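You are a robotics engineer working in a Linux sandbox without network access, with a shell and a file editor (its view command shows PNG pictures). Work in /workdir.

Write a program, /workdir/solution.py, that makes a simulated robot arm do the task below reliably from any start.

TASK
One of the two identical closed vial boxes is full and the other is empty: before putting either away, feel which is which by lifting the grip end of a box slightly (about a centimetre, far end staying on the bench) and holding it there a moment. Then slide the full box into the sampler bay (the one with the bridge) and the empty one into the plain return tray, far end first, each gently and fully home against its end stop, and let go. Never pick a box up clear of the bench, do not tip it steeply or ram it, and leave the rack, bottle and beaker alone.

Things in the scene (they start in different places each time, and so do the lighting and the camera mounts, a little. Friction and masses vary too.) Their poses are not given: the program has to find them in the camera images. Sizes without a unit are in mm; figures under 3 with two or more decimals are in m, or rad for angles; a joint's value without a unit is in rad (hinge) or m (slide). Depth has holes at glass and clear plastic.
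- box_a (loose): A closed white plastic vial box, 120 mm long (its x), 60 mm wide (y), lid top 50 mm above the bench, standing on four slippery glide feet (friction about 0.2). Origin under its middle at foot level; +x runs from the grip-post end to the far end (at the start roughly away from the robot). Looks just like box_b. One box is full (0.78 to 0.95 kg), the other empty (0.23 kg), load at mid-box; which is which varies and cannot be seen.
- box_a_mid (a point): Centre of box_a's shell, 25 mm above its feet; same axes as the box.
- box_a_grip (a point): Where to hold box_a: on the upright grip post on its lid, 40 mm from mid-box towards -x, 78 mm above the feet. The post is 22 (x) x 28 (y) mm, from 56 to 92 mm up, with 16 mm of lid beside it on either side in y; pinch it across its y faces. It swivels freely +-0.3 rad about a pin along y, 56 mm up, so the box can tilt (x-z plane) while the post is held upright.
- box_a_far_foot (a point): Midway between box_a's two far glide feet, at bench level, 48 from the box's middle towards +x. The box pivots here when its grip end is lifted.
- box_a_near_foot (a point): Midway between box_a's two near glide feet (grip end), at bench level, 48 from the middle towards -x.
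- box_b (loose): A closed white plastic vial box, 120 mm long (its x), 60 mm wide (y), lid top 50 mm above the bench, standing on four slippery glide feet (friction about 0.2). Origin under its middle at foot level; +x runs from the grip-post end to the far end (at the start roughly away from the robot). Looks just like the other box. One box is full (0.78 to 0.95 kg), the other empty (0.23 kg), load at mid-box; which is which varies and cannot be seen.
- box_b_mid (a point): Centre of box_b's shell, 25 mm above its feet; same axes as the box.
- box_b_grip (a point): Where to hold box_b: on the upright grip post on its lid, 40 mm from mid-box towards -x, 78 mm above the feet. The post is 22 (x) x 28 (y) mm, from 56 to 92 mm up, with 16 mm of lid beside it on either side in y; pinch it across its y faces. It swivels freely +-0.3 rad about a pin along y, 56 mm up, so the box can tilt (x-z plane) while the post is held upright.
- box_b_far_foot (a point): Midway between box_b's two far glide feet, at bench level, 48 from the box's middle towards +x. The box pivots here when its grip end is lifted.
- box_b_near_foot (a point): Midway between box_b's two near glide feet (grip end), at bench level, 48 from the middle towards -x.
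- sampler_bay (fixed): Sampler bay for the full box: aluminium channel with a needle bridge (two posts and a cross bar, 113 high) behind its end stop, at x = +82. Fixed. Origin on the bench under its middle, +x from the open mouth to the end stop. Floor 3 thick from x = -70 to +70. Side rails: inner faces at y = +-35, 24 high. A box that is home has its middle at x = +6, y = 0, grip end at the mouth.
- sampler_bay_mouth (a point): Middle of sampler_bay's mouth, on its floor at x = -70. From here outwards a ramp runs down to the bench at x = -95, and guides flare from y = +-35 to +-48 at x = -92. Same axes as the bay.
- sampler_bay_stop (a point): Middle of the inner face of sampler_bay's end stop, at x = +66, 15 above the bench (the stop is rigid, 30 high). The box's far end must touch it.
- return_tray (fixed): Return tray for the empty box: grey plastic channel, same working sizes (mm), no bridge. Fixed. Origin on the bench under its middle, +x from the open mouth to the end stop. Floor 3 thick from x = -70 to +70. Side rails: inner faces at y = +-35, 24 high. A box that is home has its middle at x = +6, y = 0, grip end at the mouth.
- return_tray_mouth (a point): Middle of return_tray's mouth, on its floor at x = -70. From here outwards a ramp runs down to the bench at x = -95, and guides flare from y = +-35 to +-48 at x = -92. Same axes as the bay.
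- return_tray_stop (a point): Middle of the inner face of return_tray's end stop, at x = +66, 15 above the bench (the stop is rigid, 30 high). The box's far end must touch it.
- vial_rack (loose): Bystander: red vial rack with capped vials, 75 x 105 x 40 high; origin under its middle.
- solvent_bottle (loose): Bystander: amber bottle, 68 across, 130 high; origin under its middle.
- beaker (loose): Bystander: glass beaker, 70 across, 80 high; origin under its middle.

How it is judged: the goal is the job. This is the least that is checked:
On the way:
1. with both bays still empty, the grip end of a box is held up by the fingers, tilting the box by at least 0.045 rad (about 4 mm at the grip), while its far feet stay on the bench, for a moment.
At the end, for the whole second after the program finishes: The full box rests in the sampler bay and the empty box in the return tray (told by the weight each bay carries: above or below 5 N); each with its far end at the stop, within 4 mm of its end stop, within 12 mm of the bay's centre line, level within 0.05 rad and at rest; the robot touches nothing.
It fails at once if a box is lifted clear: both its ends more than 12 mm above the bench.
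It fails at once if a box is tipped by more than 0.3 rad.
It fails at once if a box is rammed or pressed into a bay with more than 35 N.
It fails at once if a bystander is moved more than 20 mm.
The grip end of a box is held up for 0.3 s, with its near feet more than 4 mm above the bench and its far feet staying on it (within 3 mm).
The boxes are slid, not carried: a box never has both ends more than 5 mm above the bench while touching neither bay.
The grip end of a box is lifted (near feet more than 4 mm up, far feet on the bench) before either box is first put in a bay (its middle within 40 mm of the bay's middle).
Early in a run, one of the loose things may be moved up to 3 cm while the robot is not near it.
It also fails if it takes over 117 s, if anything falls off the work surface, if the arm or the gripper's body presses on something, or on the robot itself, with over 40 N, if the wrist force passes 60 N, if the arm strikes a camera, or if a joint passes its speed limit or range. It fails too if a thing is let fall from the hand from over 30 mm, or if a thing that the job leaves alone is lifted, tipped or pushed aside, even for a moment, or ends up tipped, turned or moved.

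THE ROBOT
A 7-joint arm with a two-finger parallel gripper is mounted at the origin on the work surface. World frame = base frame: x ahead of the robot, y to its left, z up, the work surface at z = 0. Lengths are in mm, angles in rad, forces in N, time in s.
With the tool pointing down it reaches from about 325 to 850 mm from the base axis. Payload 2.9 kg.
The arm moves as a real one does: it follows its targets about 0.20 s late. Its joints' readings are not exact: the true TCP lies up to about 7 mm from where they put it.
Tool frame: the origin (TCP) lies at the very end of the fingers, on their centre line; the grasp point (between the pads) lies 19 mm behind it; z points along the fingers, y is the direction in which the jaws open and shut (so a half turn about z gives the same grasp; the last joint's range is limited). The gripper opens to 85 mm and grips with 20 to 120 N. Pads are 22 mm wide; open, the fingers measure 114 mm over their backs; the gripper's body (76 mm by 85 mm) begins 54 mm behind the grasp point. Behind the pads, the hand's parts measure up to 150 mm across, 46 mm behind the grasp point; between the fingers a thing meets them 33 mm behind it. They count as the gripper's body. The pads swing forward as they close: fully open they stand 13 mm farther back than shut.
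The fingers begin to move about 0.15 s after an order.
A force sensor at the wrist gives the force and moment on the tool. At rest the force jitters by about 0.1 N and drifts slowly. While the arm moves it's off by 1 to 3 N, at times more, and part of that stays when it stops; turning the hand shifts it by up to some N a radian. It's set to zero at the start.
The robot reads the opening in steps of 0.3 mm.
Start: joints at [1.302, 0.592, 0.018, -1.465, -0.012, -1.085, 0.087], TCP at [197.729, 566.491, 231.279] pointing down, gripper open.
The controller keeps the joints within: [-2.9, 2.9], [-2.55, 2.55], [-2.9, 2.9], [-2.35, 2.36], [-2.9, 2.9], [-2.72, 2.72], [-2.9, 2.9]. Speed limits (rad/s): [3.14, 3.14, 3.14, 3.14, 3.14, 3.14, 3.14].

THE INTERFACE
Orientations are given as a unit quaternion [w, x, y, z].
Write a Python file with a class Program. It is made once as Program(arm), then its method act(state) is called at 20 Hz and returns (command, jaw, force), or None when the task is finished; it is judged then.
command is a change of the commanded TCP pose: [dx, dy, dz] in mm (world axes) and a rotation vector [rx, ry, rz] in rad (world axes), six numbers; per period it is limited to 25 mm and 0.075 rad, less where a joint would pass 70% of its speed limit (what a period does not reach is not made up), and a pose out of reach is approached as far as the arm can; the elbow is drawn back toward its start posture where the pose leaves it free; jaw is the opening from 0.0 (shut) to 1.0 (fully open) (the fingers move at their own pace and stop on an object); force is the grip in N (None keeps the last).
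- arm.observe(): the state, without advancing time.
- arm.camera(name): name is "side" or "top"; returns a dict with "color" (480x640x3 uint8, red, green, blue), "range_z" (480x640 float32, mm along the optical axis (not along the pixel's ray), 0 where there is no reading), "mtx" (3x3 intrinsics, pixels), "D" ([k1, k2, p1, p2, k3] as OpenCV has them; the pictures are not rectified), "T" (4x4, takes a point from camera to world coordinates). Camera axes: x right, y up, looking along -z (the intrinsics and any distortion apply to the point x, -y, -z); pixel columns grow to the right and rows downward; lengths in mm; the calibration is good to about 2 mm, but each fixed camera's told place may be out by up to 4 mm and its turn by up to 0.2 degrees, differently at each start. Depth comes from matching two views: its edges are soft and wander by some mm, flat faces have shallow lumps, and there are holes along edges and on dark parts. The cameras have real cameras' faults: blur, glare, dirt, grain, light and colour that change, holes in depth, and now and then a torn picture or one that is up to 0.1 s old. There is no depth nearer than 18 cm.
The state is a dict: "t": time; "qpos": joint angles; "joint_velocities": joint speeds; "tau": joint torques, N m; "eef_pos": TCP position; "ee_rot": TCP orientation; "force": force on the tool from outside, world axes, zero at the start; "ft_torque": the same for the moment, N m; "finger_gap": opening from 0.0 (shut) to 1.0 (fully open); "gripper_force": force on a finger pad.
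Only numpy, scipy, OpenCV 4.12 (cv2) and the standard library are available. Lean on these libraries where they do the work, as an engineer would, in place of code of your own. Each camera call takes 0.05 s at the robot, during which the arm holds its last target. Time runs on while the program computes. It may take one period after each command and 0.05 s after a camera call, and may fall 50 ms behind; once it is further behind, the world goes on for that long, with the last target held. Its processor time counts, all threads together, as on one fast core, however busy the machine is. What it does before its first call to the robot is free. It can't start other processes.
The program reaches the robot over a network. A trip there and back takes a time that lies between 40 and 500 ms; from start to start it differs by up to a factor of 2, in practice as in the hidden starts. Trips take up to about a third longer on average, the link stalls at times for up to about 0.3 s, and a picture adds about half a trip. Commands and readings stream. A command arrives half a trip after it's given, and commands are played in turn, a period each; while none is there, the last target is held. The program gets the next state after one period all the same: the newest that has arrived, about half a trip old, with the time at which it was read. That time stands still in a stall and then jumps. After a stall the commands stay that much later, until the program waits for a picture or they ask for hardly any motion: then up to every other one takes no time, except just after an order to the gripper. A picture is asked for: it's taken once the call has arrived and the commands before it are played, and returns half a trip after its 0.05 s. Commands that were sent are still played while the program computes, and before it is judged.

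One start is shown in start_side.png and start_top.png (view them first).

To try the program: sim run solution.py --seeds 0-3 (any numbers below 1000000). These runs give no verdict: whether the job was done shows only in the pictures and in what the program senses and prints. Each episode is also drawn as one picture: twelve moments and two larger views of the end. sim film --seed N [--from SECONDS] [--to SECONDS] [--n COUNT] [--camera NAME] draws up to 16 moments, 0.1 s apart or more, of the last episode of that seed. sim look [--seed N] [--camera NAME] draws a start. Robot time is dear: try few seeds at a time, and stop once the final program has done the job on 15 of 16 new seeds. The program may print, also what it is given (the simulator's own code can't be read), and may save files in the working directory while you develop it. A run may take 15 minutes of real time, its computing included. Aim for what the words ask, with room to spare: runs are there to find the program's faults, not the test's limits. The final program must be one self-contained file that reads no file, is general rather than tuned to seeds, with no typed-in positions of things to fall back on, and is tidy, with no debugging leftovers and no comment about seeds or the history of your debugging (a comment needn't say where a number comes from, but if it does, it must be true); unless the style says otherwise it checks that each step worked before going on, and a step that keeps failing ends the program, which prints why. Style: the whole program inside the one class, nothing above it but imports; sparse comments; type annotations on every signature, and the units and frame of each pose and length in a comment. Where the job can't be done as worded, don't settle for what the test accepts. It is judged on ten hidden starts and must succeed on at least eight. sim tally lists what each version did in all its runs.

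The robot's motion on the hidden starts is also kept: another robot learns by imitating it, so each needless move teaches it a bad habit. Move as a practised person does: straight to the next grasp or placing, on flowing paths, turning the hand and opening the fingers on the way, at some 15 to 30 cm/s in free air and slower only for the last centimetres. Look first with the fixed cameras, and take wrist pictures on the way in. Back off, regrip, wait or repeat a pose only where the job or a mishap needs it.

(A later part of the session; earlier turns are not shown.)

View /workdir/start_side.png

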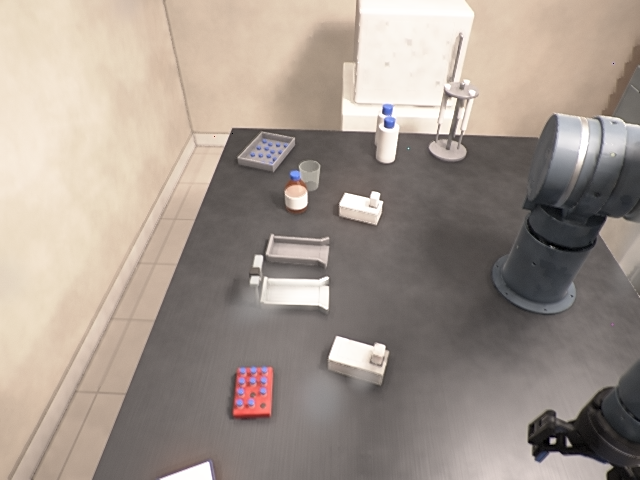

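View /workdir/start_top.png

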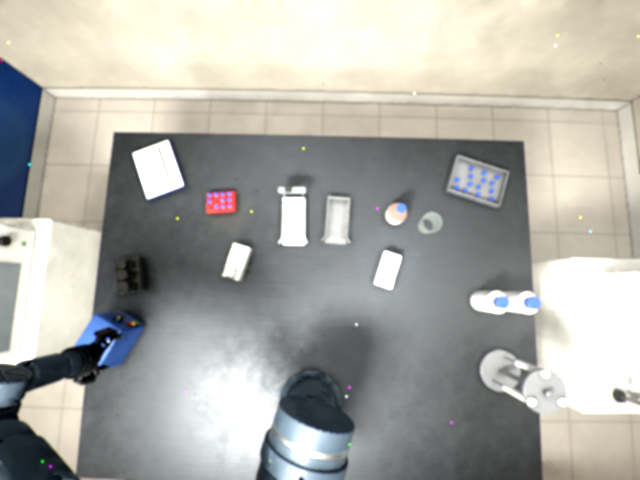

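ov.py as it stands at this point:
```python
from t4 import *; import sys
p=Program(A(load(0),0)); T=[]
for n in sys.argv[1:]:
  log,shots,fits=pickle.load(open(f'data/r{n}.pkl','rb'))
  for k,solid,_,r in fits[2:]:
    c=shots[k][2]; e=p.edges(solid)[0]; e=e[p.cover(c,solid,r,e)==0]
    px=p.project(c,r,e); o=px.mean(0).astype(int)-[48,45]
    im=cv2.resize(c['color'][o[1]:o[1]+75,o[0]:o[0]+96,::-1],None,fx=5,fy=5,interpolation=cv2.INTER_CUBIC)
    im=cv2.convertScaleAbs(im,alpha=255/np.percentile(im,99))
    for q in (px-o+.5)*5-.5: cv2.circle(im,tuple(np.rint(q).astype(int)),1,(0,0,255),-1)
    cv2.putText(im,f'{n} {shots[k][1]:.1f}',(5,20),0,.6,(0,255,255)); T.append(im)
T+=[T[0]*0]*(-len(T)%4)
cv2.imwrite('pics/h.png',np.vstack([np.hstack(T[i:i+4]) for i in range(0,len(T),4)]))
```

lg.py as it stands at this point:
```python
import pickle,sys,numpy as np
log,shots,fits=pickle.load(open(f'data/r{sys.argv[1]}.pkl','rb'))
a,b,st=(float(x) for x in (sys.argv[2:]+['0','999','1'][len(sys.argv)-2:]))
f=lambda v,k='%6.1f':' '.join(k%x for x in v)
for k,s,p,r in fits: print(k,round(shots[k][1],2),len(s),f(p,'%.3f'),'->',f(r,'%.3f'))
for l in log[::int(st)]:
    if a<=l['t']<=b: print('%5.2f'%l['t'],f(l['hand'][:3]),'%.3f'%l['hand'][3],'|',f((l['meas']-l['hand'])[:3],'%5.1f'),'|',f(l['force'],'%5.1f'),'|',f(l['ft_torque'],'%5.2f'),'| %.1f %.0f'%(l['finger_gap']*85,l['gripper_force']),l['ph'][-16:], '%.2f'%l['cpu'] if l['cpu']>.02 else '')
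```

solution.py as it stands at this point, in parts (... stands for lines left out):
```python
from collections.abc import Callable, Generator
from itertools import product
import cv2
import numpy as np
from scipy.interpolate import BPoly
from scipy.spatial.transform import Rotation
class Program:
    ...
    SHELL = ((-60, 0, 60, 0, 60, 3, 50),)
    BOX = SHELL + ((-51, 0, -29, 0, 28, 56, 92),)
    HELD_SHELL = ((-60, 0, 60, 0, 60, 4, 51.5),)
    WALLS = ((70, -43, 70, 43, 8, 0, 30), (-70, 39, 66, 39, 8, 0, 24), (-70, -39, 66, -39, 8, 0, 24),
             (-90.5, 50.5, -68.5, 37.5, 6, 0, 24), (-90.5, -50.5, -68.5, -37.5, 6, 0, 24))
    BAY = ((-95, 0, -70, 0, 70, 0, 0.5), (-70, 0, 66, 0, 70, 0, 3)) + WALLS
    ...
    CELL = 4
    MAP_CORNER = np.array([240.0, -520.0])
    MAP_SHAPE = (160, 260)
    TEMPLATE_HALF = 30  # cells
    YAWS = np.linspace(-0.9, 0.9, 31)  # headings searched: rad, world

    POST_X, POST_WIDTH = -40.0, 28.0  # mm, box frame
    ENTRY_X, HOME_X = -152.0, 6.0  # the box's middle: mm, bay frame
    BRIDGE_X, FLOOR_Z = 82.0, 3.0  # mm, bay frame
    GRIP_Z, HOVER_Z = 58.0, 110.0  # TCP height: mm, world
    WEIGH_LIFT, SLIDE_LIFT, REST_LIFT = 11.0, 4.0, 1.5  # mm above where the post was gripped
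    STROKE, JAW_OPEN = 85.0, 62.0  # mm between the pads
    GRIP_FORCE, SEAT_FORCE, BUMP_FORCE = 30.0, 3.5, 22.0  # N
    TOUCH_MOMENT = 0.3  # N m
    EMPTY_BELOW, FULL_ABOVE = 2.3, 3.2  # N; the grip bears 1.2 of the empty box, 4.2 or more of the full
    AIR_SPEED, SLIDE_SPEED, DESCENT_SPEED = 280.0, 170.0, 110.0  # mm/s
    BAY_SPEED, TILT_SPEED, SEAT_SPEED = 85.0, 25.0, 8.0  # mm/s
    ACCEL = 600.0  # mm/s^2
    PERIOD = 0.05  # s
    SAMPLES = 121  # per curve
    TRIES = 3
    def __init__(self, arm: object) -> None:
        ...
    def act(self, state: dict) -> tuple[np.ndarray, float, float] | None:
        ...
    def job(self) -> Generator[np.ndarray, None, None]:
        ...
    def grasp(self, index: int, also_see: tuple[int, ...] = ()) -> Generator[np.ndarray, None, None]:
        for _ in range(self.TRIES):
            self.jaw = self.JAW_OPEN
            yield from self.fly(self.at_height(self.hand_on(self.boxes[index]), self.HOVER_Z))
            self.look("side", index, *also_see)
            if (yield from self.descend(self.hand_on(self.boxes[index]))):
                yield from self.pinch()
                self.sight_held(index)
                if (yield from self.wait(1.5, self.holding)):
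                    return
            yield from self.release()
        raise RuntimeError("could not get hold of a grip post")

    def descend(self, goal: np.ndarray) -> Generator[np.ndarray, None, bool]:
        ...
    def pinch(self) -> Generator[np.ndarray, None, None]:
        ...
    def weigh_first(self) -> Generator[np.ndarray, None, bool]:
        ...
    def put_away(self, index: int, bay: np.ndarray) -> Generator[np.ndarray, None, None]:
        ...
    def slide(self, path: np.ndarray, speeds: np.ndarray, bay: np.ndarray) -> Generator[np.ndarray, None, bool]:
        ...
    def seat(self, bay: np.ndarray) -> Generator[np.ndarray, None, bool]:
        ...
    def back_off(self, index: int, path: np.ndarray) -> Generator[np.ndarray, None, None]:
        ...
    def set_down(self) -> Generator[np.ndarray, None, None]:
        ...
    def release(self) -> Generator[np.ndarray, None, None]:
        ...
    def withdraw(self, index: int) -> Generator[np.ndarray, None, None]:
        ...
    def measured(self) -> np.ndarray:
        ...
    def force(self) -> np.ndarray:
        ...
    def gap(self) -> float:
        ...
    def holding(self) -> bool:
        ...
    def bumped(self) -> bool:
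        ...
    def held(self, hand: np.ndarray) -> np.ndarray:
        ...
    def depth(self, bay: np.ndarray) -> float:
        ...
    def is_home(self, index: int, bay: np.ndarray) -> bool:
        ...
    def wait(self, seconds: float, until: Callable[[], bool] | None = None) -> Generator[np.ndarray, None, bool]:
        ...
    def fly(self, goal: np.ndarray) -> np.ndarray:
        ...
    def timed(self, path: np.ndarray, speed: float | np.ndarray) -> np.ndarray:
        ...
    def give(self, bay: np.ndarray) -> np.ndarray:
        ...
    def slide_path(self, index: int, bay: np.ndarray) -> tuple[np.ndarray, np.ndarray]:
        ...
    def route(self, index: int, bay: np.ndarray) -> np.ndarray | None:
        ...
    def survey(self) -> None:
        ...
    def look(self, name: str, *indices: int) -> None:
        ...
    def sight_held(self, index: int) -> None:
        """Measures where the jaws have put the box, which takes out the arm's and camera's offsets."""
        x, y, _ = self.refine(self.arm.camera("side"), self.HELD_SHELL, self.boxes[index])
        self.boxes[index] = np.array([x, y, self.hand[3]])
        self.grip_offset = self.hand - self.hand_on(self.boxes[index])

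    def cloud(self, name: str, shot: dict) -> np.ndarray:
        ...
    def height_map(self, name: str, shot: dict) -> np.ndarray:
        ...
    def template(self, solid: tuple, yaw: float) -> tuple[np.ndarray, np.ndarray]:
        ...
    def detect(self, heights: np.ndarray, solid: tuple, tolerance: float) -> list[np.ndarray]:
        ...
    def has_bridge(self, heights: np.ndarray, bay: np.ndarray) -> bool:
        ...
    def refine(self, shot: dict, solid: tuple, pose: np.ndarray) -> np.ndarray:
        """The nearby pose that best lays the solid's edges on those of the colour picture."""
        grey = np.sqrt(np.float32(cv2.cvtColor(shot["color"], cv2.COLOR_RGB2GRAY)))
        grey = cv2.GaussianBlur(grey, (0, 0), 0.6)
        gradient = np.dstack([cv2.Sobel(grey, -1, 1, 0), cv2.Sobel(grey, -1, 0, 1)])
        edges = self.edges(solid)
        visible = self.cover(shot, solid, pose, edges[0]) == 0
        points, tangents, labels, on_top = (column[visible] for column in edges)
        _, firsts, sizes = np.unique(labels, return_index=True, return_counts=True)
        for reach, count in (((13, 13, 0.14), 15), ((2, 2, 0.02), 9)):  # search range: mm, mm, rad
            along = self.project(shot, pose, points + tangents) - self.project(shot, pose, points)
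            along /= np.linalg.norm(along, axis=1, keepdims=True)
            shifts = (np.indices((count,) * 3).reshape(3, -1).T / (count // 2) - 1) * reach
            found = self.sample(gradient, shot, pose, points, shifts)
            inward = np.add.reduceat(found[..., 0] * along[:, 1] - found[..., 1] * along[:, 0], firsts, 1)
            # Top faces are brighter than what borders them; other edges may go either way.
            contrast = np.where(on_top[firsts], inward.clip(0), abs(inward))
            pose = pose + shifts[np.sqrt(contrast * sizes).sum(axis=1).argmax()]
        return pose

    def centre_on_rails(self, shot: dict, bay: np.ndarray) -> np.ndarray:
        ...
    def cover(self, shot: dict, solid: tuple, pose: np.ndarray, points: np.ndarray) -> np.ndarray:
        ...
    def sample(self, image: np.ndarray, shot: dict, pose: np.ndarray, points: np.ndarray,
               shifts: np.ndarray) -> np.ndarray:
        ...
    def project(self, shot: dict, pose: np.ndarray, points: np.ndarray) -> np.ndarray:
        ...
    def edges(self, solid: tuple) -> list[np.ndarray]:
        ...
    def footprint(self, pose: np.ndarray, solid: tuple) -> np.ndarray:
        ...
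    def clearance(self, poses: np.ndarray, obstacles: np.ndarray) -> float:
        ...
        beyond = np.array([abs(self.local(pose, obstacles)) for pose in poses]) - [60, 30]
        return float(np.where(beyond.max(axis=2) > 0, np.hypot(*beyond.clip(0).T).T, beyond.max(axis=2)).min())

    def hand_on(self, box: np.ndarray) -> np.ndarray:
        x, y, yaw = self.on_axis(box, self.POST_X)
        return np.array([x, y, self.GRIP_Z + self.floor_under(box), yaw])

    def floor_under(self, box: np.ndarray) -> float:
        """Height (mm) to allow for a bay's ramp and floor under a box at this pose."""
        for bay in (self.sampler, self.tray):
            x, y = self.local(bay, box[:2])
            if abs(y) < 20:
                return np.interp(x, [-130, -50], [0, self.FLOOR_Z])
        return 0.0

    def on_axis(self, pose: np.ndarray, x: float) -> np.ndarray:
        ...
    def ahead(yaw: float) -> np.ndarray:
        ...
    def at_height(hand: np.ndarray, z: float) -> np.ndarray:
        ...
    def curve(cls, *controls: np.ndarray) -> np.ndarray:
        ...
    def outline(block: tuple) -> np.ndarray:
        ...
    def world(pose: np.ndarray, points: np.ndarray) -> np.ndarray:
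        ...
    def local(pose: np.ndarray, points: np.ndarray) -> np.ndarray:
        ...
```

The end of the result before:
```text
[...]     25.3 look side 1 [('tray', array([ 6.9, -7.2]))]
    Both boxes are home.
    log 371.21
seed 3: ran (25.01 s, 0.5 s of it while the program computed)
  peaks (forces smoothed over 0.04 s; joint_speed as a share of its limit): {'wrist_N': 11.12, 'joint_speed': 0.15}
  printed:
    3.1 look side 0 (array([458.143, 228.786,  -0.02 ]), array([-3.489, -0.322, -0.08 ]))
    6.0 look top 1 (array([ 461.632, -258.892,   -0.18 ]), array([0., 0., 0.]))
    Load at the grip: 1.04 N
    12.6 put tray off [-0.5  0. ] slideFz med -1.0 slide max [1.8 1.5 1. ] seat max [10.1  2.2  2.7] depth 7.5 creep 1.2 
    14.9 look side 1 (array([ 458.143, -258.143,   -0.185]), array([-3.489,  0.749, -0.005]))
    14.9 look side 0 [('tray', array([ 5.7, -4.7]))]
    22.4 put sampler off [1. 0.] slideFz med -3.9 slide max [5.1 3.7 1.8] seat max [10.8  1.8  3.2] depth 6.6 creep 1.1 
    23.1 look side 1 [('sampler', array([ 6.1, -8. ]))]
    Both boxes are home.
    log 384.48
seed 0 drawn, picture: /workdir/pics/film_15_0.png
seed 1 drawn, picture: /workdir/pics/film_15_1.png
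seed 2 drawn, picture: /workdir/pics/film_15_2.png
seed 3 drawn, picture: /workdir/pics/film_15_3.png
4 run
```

```bash
cd /workdir; python3 ov.py 376.57 371.21 384.48; python3 lg.py 371.21 17.6 24.8 2
```

View /workdir/pics/h.png

View /workdir/pics/film_15_2.png

```text
1 0.66 7 672.000 124.000 0.120 -> 671.000 129.571 0.100
1 0.66 7 652.000 -108.000 -0.060 -> 653.000 -98.714 -0.025
2 3.33 2 472.000 240.000 -0.480 -> 470.643 239.000 -0.320
3 5.42 1 470.643 239.000 -0.320 -> 470.643 244.571 -0.300
5 16.31 2 484.000 -224.000 -0.240 -> 481.643 -224.500 -0.245
5 16.31 2 656.000 -96.000 0.000 -> 661.071 -105.143 -0.000
6 18.14 1 481.643 -224.500 -0.245 -> 482.643 -216.571 -0.335
7 25.75 2 680.000 132.000 0.000 -> 678.643 122.571 0.080
17.65  442.8 -214.8   60.5 -0.245 |   1.3   2.7   0.1 |  -0.3  -0.5   0.1 | -0.02  0.00 -0.01 | 62.0 0 grasp/pinch 
17.73  442.8 -214.8   61.5 -0.245 |   1.9   2.5  -0.7 |  -0.3  -0.4   0.0 | -0.02 -0.02  0.00 | 53.7 0 grasp/pinch 
17.82  442.8 -214.8   62.0 -0.245 |   1.8   2.5  -1.4 |  -0.3  -1.1   0.2 | -0.20  0.08 -0.02 | 41.4 0 grasp/wait 
18.23  442.7 -211.9   62.0 -0.242 |   2.3  -0.4  -1.2 |   0.1  -0.1   3.4 |  0.02 -0.06 -0.04 | 28.3 30 y/put_away/slide 
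18.32  442.3 -203.1   62.0 -0.232 |   2.5  -9.0  -0.9 |   0.6  -0.4  -1.2 | -0.06 -0.07 -0.01 | 28.3 30 y/put_away/slide 
18.43  441.8 -188.6   62.0 -0.216 |   2.3 -23.1   0.3 |  -0.4  -0.0  -1.0 | -0.03 -0.03  0.00 | 28.3 29 y/put_away/slide 
18.53  441.3 -171.9   62.0 -0.198 |   3.3 -39.9   1.3 |  -0.1   0.2  -2.1 | -0.05 -0.02 -0.00 | 28.3 29 y/put_away/slide 
18.64  441.0 -155.2   62.0 -0.179 |   4.7 -53.1   2.2 |   0.9  -1.1  -0.9 | -0.23 -0.09 -0.02 | 28.3 30 y/put_away/slide 
18.72  440.7 -138.5   62.0 -0.161 |   3.0 -61.1   2.0 |   0.9  -0.2  -1.4 | -0.14 -0.05 -0.02 | 28.3 30 y/put_away/slide 
18.82  440.7 -121.8   62.0 -0.142 |   0.7 -63.4   2.2 |   0.2   0.5  -2.2 | -0.14  0.06 -0.03 | 28.3 30 y/put_away/slide 
18.93  440.7 -105.2   62.0 -0.124 |   2.0 -63.8   2.6 |  -0.1   0.4  -1.5 | -0.11 -0.02 -0.01 | 28.3 30 y/put_away/slide 
18.97  440.9  -88.5   62.0 -0.106 |   1.6 -75.0   2.6 |   0.1   0.3  -2.3 | -0.09 -0.02 -0.03 | 28.3 30 y/put_away/slide 
19.13  441.3  -71.8   62.0 -0.087 |   0.9 -64.1   2.8 |   0.7  -1.8  -1.4 | -0.10 -0.01 -0.02 | 28.3 30 y/put_away/slide 
19.22  441.8  -55.1   62.0 -0.069 |   0.2 -67.1   2.8 |  -0.6   0.2  -1.4 |  0.00  0.01 -0.01 | 28.3 30 y/put_away/slide 
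19.33  442.5  -38.5   62.0 -0.051 |   0.1 -73.9   3.0 |  -0.2  -0.8  -1.3 | -0.09 -0.03 -0.02 | 28.3 30 y/put_away/slide 
19.44  443.5  -21.8   62.0 -0.033 |  -1.1 -81.5   2.7 |  -0.5  -0.9  -2.4 | -0.17 -0.01 -0.03 | 28.3 30 y/put_away/slide 
19.54  444.8   -5.2   62.0 -0.014 |  -2.2 -83.1   2.3 |   0.2  -0.3  -1.7 | -0.10 -0.00 -0.03 | 28.3 30 y/put_away/slide 
19.64  446.4   11.4   62.0 0.004 |  -3.4 -83.5   2.4 |   0.8  -2.1  -1.9 | -0.09 -0.01 -0.03 | 28.3 30 y/put_away/slide 
19.72  448.4   28.0   62.0 0.022 |  -4.9 -87.7   2.5 |  -0.8  -2.1  -1.2 | -0.09 -0.02 -0.03 | 28.3 30 y/put_away/slide 
19.82  451.0   44.5   62.0 0.040 |  -6.8 -86.3   2.5 |  -0.2  -0.6  -1.0 | -0.09  0.00 -0.04 | 28.3 30 y/put_away/slide 
19.93  454.3   60.8   62.0 0.057 |  -9.2 -84.6   2.5 |  -0.7  -0.5  -2.4 | -0.08 -0.00 -0.03 | 28.3 30 y/put_away/slide 
20.04  458.9   76.9   62.0 0.075 | -13.2 -82.8   2.5 |  -0.4  -0.2  -0.6 | -0.08 -0.01 -0.03 | 28.3 30 y/put_away/slide 
20.09  465.8   91.7   62.0 0.090 | -20.0 -89.4   2.5 |  -0.1   0.5  -1.3 | -0.08 -0.03 -0.02 | 28.3 30 y/put_away/slide 
20.22  473.8  100.2   62.0 0.099 | -28.3 -77.9   2.6 |  -0.7  -0.2  -2.7 | -0.10  0.13 -0.03 | 28.3 30 y/put_away/slide 
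20.32  482.2  102.3   62.0 0.100 | -31.6 -63.5   4.1 |   0.3  -1.2  -0.8 | -0.09  0.03 -0.03 | 28.3 30 y/put_away/slide 
20.43  490.6  103.1   62.0 0.100 | -34.6 -45.2   6.4 |  -1.0  -0.5  -1.2 | -0.11  0.05 -0.03 | 28.3 30 y/put_away/slide 
20.54  499.0  104.0   62.0 0.100 | -38.5 -30.1   6.9 |  -1.3   0.2  -2.3 | -0.08  0.11 -0.02 | 28.3 30 y/put_away/slide 
20.62  507.4  104.8   62.2 0.100 | -41.0 -19.4   5.9 |  -1.3   0.8  -1.7 | -0.09  0.05 -0.03 | 28.3 30 y/put_away/slide 
20.73  515.9  105.7   62.6 0.100 | -42.1  -8.1   3.3 |   0.3   1.7  -1.4 |  0.06  0.04 -0.01 | 28.3 30 y/put_away/slide 
20.82  524.3  106.5   62.9 0.100 | -43.7  -4.5   1.6 |  -1.5   0.8  -0.8 |  0.03  0.07 -0.00 | 28.3 29 y/put_away/slide 
20.93  532.7  107.4   63.2 0.100 | -43.2  -0.9   0.9 |  -0.1  -0.8  -0.6 | -0.03  0.05 -0.01 | 28.3 30 y/put_away/slide 
21.03  541.1  108.2   63.5 0.100 | -43.3   1.2   0.6 |  -0.9   1.4   0.1 |  0.07  0.14  0.01 | 28.3 29 y/put_away/slide 
21.13  549.4  109.5   63.8 0.100 | -46.0   0.5   0.0 | -12.2   3.7   3.7 |  1.18  2.19  0.27 | 28.0 28 y/put_away/slide 
21.23  557.8  110.7   64.2 0.100 | -47.6  -0.8  -0.6 |  -6.9   1.8  -0.6 |  0.41  0.62  0.19 | 27.7 29 y/put_away/slide 
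21.33  566.2  111.8   64.5 0.100 | -42.5  -0.6   0.4 |  -2.1   3.2   0.7 |  0.61  0.32  0.21 | 27.7 29 y/put_away/slide 
21.44  574.6  112.8   64.8 0.100 | -42.2  -1.2   0.3 |  -2.7   2.7  -0.6 |  0.88  0.45  0.30 | 27.7 29 y/put_away/slide 
21.51  582.9  114.0   65.1 0.100 | -44.9  -1.9   0.3 |  -1.6   4.0  -0.3 |  1.00  0.48  0.34 | 27.7 29 y/put_away/slide 
21.62  591.3  115.3   65.1 0.100 | -43.3  -2.4   0.7 |  -3.9   5.2  -0.5 |  1.13  0.52  0.37 | 27.7 29 y/put_away/slide 
21.73  599.4  116.5   65.1 0.100 | -43.0  -2.7   1.0 |  -3.1   4.1   0.6 |  1.11  0.51  0.37 | 27.7 29 y/put_away/slide 
21.82  606.2  117.4   65.0 0.100 | -42.2  -2.7   1.4 |  -1.9   3.0  -0.4 |  1.06  0.50  0.34 | 27.7 29 y/put_away/slide 
21.92  611.8  118.2   64.4 0.100 | -39.3  -2.6   2.2 |  -1.9   3.5   0.7 |  1.07  0.50  0.35 | 27.7 29 y/put_away/slide 
22.02  616.3  118.9   64.0 0.100 | -34.5  -2.3   3.0 |  -2.1   2.8   0.9 |  1.05  0.49  0.34 | 27.7 29 y/put_away/slide 
22.14  620.0  119.5   63.6 0.100 | -28.4  -1.7   3.5 |  -2.6   3.1   1.1 |  0.95  0.44  0.31 | 27.7 30 y/put_away/slide 
22.23  623.1  120.0   63.3 0.100 | -24.0  -1.2   3.8 |  -2.0   2.4  -0.6 |  0.86  0.40  0.28 | 27.7 30 y/put_away/slide 
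22.34  625.5  120.4   63.1 0.100 | -18.9  -0.7   3.8 |  -1.3   3.1  -0.0 |  0.79  0.36  0.26 | 27.7 30 y/put_away/slide 
22.42  627.6  120.7   62.9 0.100 | -16.6  -0.4   3.7 |  -1.7   2.3   0.0 |  0.73  0.34  0.24 | 27.7 30 y/put_away/slide 
22.52  629.2  121.0   62.7 0.100 | -12.9   0.0   3.5 |  -1.5   2.6  -0.6 |  0.63  0.30  0.20 | 27.7 31 y/put_away/slide 
22.62  630.1  121.0   62.6 0.100 | -10.0   0.5   3.3 |  -1.2   1.4  -0.0 |  0.54  0.26  0.17 | 27.7 31 y/put_away/slide 
22.73  630.9  121.1   62.6 0.100 |  -6.8   1.0   3.2 |  -1.4   1.5  -0.6 |  0.43  0.22  0.14 | 27.7 31 y/put_away/slide 
22.82  631.7  121.2   62.6 0.100 |  -5.3   1.3   3.0 |  -0.8   1.2  -0.5 |  0.35  0.19  0.12 | 27.7 31 t_away/seat/seat 
22.94  632.4  121.3   62.6 0.100 |  -3.3   1.7   2.8 |  -1.1   0.9  -1.1 |  0.26  0.16  0.09 | 27.7 32 t_away/seat/seat 
23.02  633.2  121.4   62.6 0.100 |  -2.8   1.8   2.6 |  -1.1   0.8  -0.5 |  0.21  0.13  0.07 | 27.7 32 t_away/seat/seat 
23.14  634.0  121.4   62.6 0.100 |  -2.1   2.0   2.5 |  -1.0   0.4  -0.6 |  0.14  0.11  0.05 | 27.7 32 t_away/seat/seat 
23.23  634.8  121.5   62.6 0.100 |  -2.2   2.0   2.5 |  -0.5   0.4  -0.8 |  0.11  0.10  0.04 | 27.7 32 t_away/seat/seat 
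23.34  635.6  121.6   62.6 0.100 |  -2.0   2.1   2.5 |  -0.6   0.1  -0.8 |  0.07  0.09  0.03 | 27.7 32 t_away/seat/seat 
23.43  636.4  121.7   62.6 0.100 |  -2.1   2.1   2.5 |  -0.6   0.2  -1.0 |  0.04  0.08  0.02 | 27.7 32 t_away/seat/seat 
23.53  637.2  121.8   62.6 0.100 |  -2.1   2.2   2.4 |  -0.5  -0.1  -1.1 |  0.03  0.07  0.02 | 27.7 32 t_away/seat/seat 
23.63  638.0  121.8   62.6 0.100 |  -2.1   2.2   2.4 |  -0.7  -0.2  -0.9 |  0.01  0.06  0.01 | 27.7 33 t_away/seat/seat 
23.73  638.8  121.9   62.6 0.100 |  -2.1   2.2   2.4 |  -0.4   0.1  -0.7 | -0.00  0.07 -0.01 | 27.7 33 t_away/seat/seat 
23.82  639.6  122.0   62.6 0.100 |  -2.2   2.2   2.4 |  -0.6  -0.3  -0.8 | -0.01  0.05 -0.01 | 27.7 33 t_away/seat/seat 
23.93  640.4  122.1   62.6 0.100 |  -2.2   2.2   2.4 |  -1.6  -0.7  -0.8 | -0.08  0.20  0.01 | 27.7 33 t_away/seat/seat 
24.03  639.3  122.0   62.6 0.100 |  -1.0   2.2   2.2 |  -3.2  -0.6  -0.2 | -0.11  0.60  0.04 | 27.7 32 t_away/seat/seat 
24.14  639.3  122.0   62.6 0.100 |  -0.9   2.1   2.0 |  -5.7  -0.9   1.2 | -0.22  1.25  0.09 | 27.7 32 way/release/wait 
24.22  639.3  122.0   62.6 0.100 |  -0.9   2.0   1.9 |  -7.6  -1.4   2.0 | -0.28  1.62  0.11 | 27.7 32 way/release/wait 
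24.31  639.3  122.0   62.6 0.100 |  -0.8   1.9   1.8 |  -9.3  -1.8   2.4 | -0.30  1.98  0.14 | 27.7 32 way/release/wait 
24.43  639.3  122.0   62.6 0.100 |  -0.7   1.8   1.6 | -11.2  -1.8   4.8 | -0.30  2.44  0.19 | 27.7 31 way/release/wait 
24.52  639.3  122.0   62.6 0.100 |  -0.7   1.8   1.6 | -11.3  -2.1   4.5 | -0.37  2.44  0.18 | 27.7 31 way/release/wait 
24.64  639.3  122.0   63.3 0.100 |   2.1   2.5   1.6 |   1.1  -0.5   0.6 |  0.02 -0.07 -0.00 | 37.1 0 withdraw 
24.73  639.3  122.0   68.8 0.100 |   1.7   2.6  -4.4 |   0.7  -0.3  -0.7 |  0.02 -0.06 -0.00 | 50.8 0 withdraw
```

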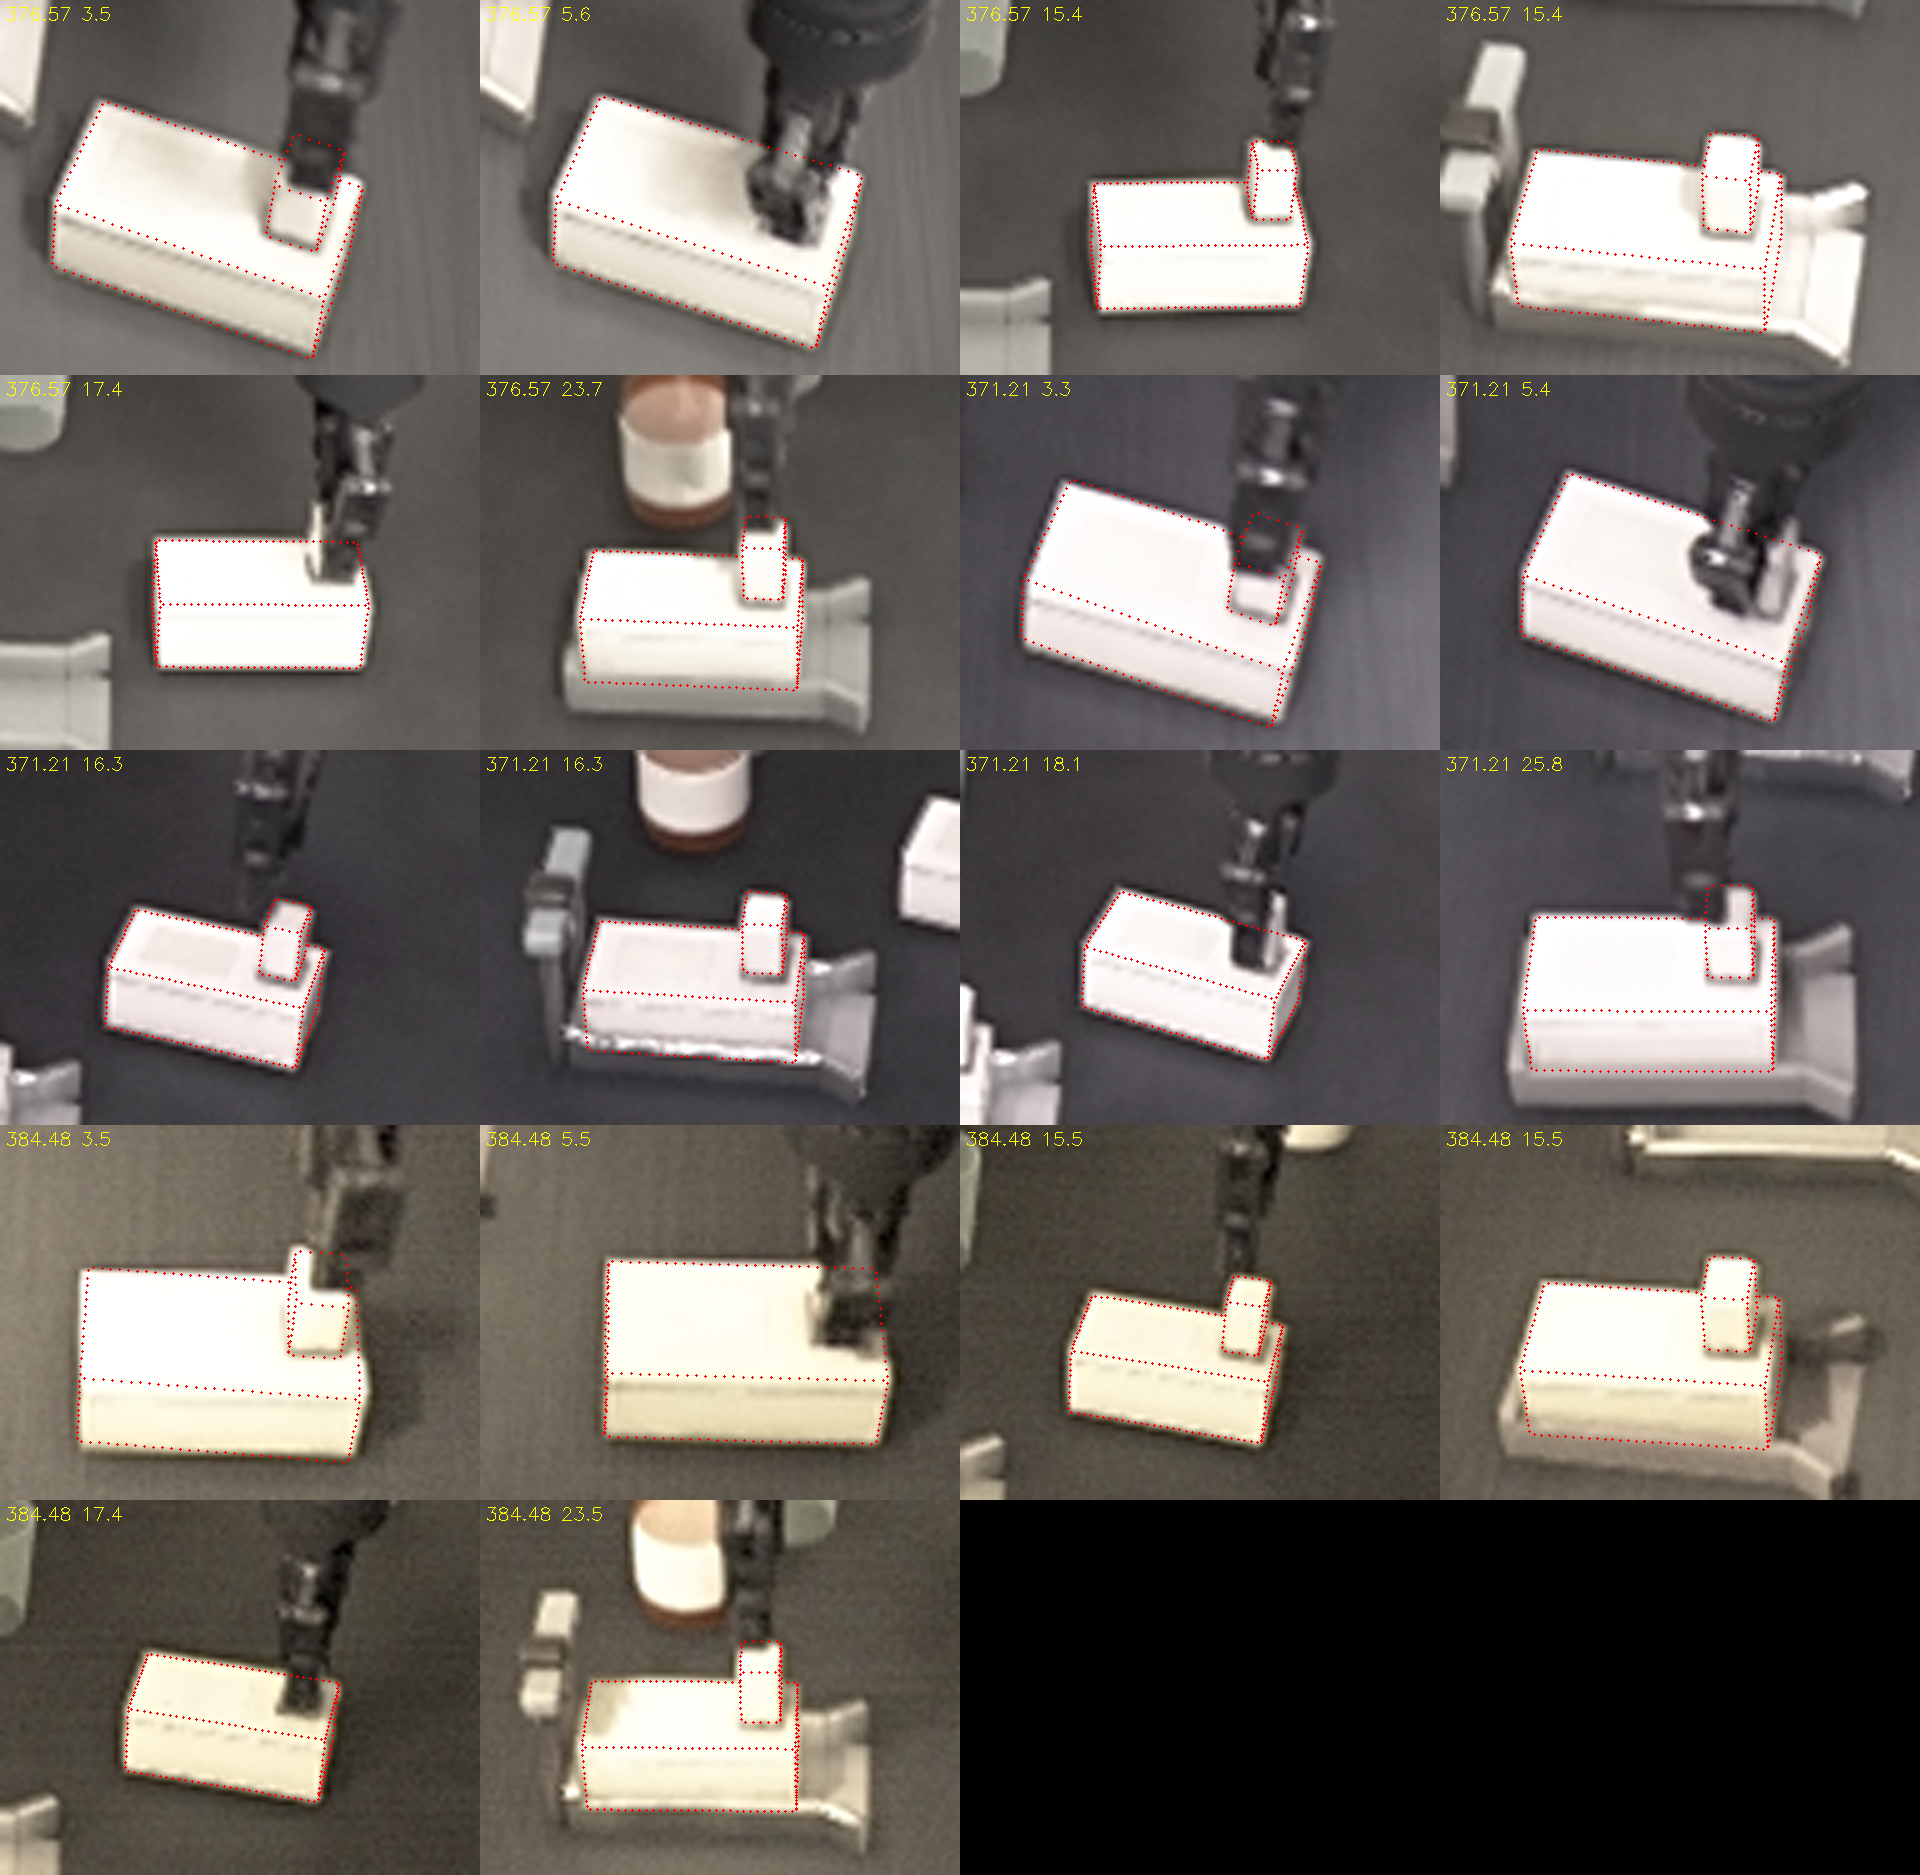

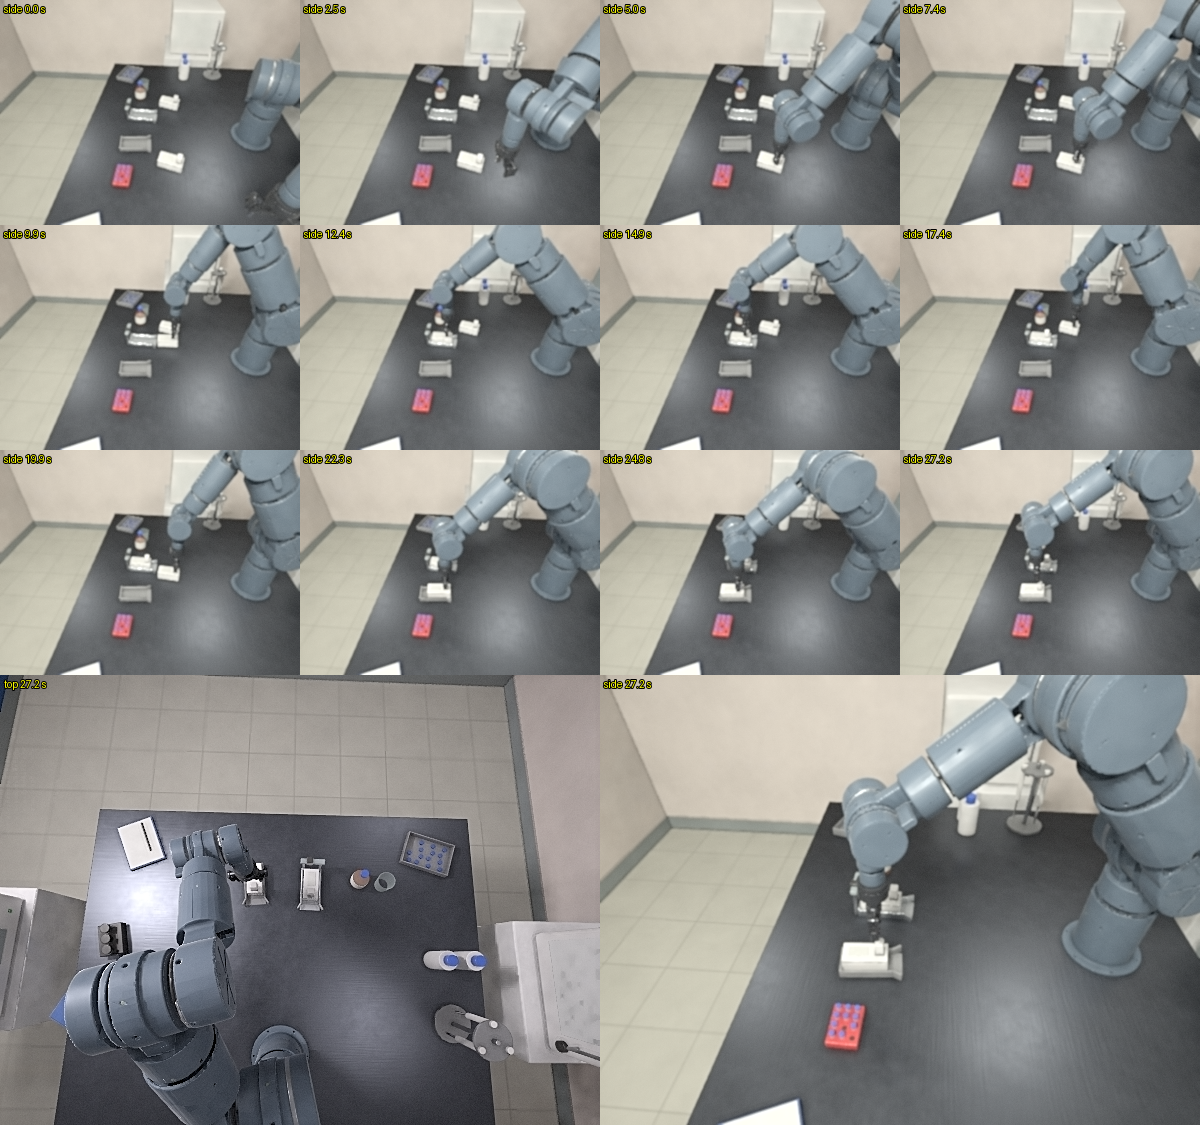

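```bash
cd /workdir; python3 - <<'E'
s=open('solution.py').read()
def rep(a,b):
    global s
    assert s.count(a)==1,a
    s=s.replace(a,b)
rep('''        x, y, _ = self.refine(self.arm.camera("side"), self.HELD_SHELL, self.boxes[index])
        self.boxes[index] = np.array([x, y, self.hand[3]])
''','''        self.boxes[index] = self.refine(self.arm.camera("side"), self.HELD_SHELL, self.boxes[index])
''')
rep('''        for reach, count in (((13, 13, 0.14), 15), ((2, 2, 0.02), 9)):  # search range: mm, mm, rad
''','''        turn = 0.14 if solid is self.BAY else 0.36
        coarse = np.mgrid[-14:14.1:2, -14:14.1:2, -turn:turn + 0.01:0.02]  # mm, mm, rad
        fine = np.mgrid[-2:2.1:0.5, -2:2.1:0.5, -0.02:0.021:0.005]
        for shifts in (coarse.reshape(3, -1).T, fine.reshape(3, -1).T):
''')
rep('''            shifts = (np.indices((count,) * 3).reshape(3, -1).T / (count // 2) - 1) * reach
''','')
rep("30.0, 3.5, 22.0","55.0, 3.5, 22.0")
rep("self.at_height(self.hand_on(self.boxes[index]), self.HOVER_Z)","self.at_height(self.aim(index), self.HOVER_Z)")
rep("self.descend(self.hand_on(self.boxes[index]))","self.descend(self.aim(index))")
rep('''    def floor_under''','''    def aim(self, index: int) -> np.ndarray:
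        """The hand to command for a grasp, allowing for the offset found at the last one."""
        return self.hand_on(self.boxes[index]) + self.grip_offset * [1, 1, 0, 0]

    def floor_under''')
open('solution.py','w').write(s)
t=open('tail.txt').read()
t=t.replace("s.grip_offset[:2].round(1),","s.grip_offset[[0,1,3]].round(2), 'gap %.1f>%.1f' % (L[0]['finger_gap']*85, L[sl.sum()//2]['finger_gap']*85), 'Mx %.2f' % L[sl.sum()-12]['ft_torque'][0],")
open('tail.txt','w').write(t)
E
cat solution.py tail.txt > dev.py && sim run dev.py --seeds 2,4,5,6
```

```text
seed 2: ran (27.28 s, 0.6 s of it while the program computed)
  peaks (forces smoothed over 0.04 s; joint_speed as a share of its limit): {'wrist_N': 13.09, 'joint_speed': 0.16}
  printed:
    3.0 look side 0 (array([470.5  , 238.5  ,  -0.245]), array([-1.531, -4.003, -0.065]))
    5.9 look top 1 (array([ 480.031, -225.497,   -0.24 ]), array([0., 0., 0.]))
    Load at the grip: 5.35 N
    14.2 put sampler off [ 0.3  -4.77  0.02] gap 27.1>27.1 Mx -0.06 slideFz med -4.6 slide max [ 4.2  3.  -2.9] seat max [10.1  1.2 -1.2] depth 12.5 creep 1.8 
    16.0 look side 1 (array([ 481.5  , -224.5  ,   -0.245]), array([ 1.469,  0.997, -0.005]))
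    16.0 look side 0 [('sampler', array([ 8.7, -4.8]))]
    24.7 put tray off [ -0.68 -11.01   0.04] gap 27.1>27.1 Mx 0.98 slideFz med -0.7 slide max [4.8 7.5 4.1] seat max [11.1  0.8  7. ] depth 9.4 creep 1.4 
    25.4 look side 1 [('tray', array([ 7.2, -7.8]))]
    Both boxes are home.
    log 371.21
seed 4: ran (28.09 s, 0.57 s of it while the program computed)
  peaks (forces smoothed over 0.04 s; joint_speed as a share of its limit): {'wrist_N': 15.88, 'joint_speed': 0.15}
  printed:
    3.1 look side 0 (array([483.  , 252.  ,  -0.25]), array([ 0.337, -5.002, -0.01 ]))
    6.3 look top 1 (array([ 470.663, -254.998,   -0.18 ]), array([-4.,  0.,  0.]))
    Load at the grip: 4.69 N
    14.6 put sampler off [ 0.86  2.06 -0.04] gap 27.1>27.1 Mx -0.04 slideFz med -4.0 slide max [ 4.6  3.9 -1.3] seat max [11.2  3.5  0.7] depth 11.5 creep 1.7 
    16.5 look side 1 (array([ 474.   , -253.5  ,   -0.215]), array([ 3.337,  1.498, -0.035]))
    16.5 look side 0 [('sampler', array([7.2, 0.4]))]
    25.5 put tray off [-0.46 -5.8   0.03] gap 27.4>27.4 Mx 0.70 slideFz med -0.7 slide max [3.8 6.7 4. ] seat max [12.7  0.8 10.4] depth 7.2 creep 1.2 
    26.2 look side 1 [('tray', array([ 6.3, -3.3]))]
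    Both boxes are home.
    log 362.18
seed 5: ran (25.59 s, 0.6 s of it while the program computed)
  peaks (forces smoothed over 0.04 s; joint_speed as a share of its limit): {'wrist_N': 11.34, 'joint_speed': 0.15}
  printed:
    3.1 look side 0 (array([479.  , 275.  ,  -0.14]), array([-1.285, -1.001, -0.08 ]))
    5.9 look top 1 (array([ 456.285, -259.999,   -0.3  ]), array([0., 0., 0.]))
    Load at the grip: 4.27 N
    13.2 put sampler off [-0.95  1.9  -0.01] gap 27.4>27.4 Mx -0.06 slideFz med -3.3 slide max [ 5.6  3.4 -0.7] seat max [11.6  1.1  0.8] depth 10.7 creep 1.6 
    15.6 look side 1 (array([ 456.5  , -258.   ,   -0.265]), array([0.215, 1.999, 0.035]))
    15.6 look side 0 [('sampler', array([ 6.3, -3.2]))]
    23.1 put tray off [-2.9  -3.64  0.04] gap 27.1>27.1 Mx -0.05 slideFz med -1.4 slide max [1.8 2.  3.4] seat max [9.4 1.3 5.1] depth 8.4 creep 1.2 
    23.8 look side 1 [('tray', array([  5.3, -12.1]))]
    Both boxes are home.
    log 370.45
seed 6: ran (29.06 s, 0.56 s of it while the program computed)
  peaks (forces smoothed over 0.04 s; joint_speed as a share of its limit): {'wrist_N': 22.96, 'joint_speed': 0.15}
  printed:
    3.0 look side 0 (array([472.  , 239.  ,  -0.07]), array([-1.321,  0.247, -0.01 ]))
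    5.8 look top 1 (array([ 485.321, -237.247,   -0.06 ]), array([0., 0., 0.]))
    Load at the grip: 1.44 N
    14.3 put tray off [ 0.49 -0.2   0.01] gap 27.1>27.1 Mx -0.05 slideFz med -1.0 slide max [1.6 1.8 1. ] seat max [11.5  2.9  3. ] depth 11.7 creep 2.0 
    16.1 look side 1 (array([ 484.  , -237.  ,   -0.14]), array([-1.321,  0.247, -0.08 ]))
    16.1 look side 0 [('tray', array([ 6.9, -4.5]))]
    26.5 put sampler off [ 1.61 -1.21 -0.03] gap 27.1>27.1 Mx 0.01 slideFz med -3.7 slide max [ 4.4  8.6 19. ] seat max [11.5 15.5 20.2] depth 5.0 creep 0.8 BACK
    27.1 look side 1 [('sampler', array([ 6.3, -6.1]))]
    Both boxes are home.
    log 398.50
seed 2 drawn, picture: /workdir/pics/film_19_2.png
seed 4 drawn, picture: /workdir/pics/film_19_4.png
seed 5 drawn, picture: /workdir/pics/film_19_5.png
seed 6 drawn, picture: /workdir/pics/film_19_6.png
4 run
```

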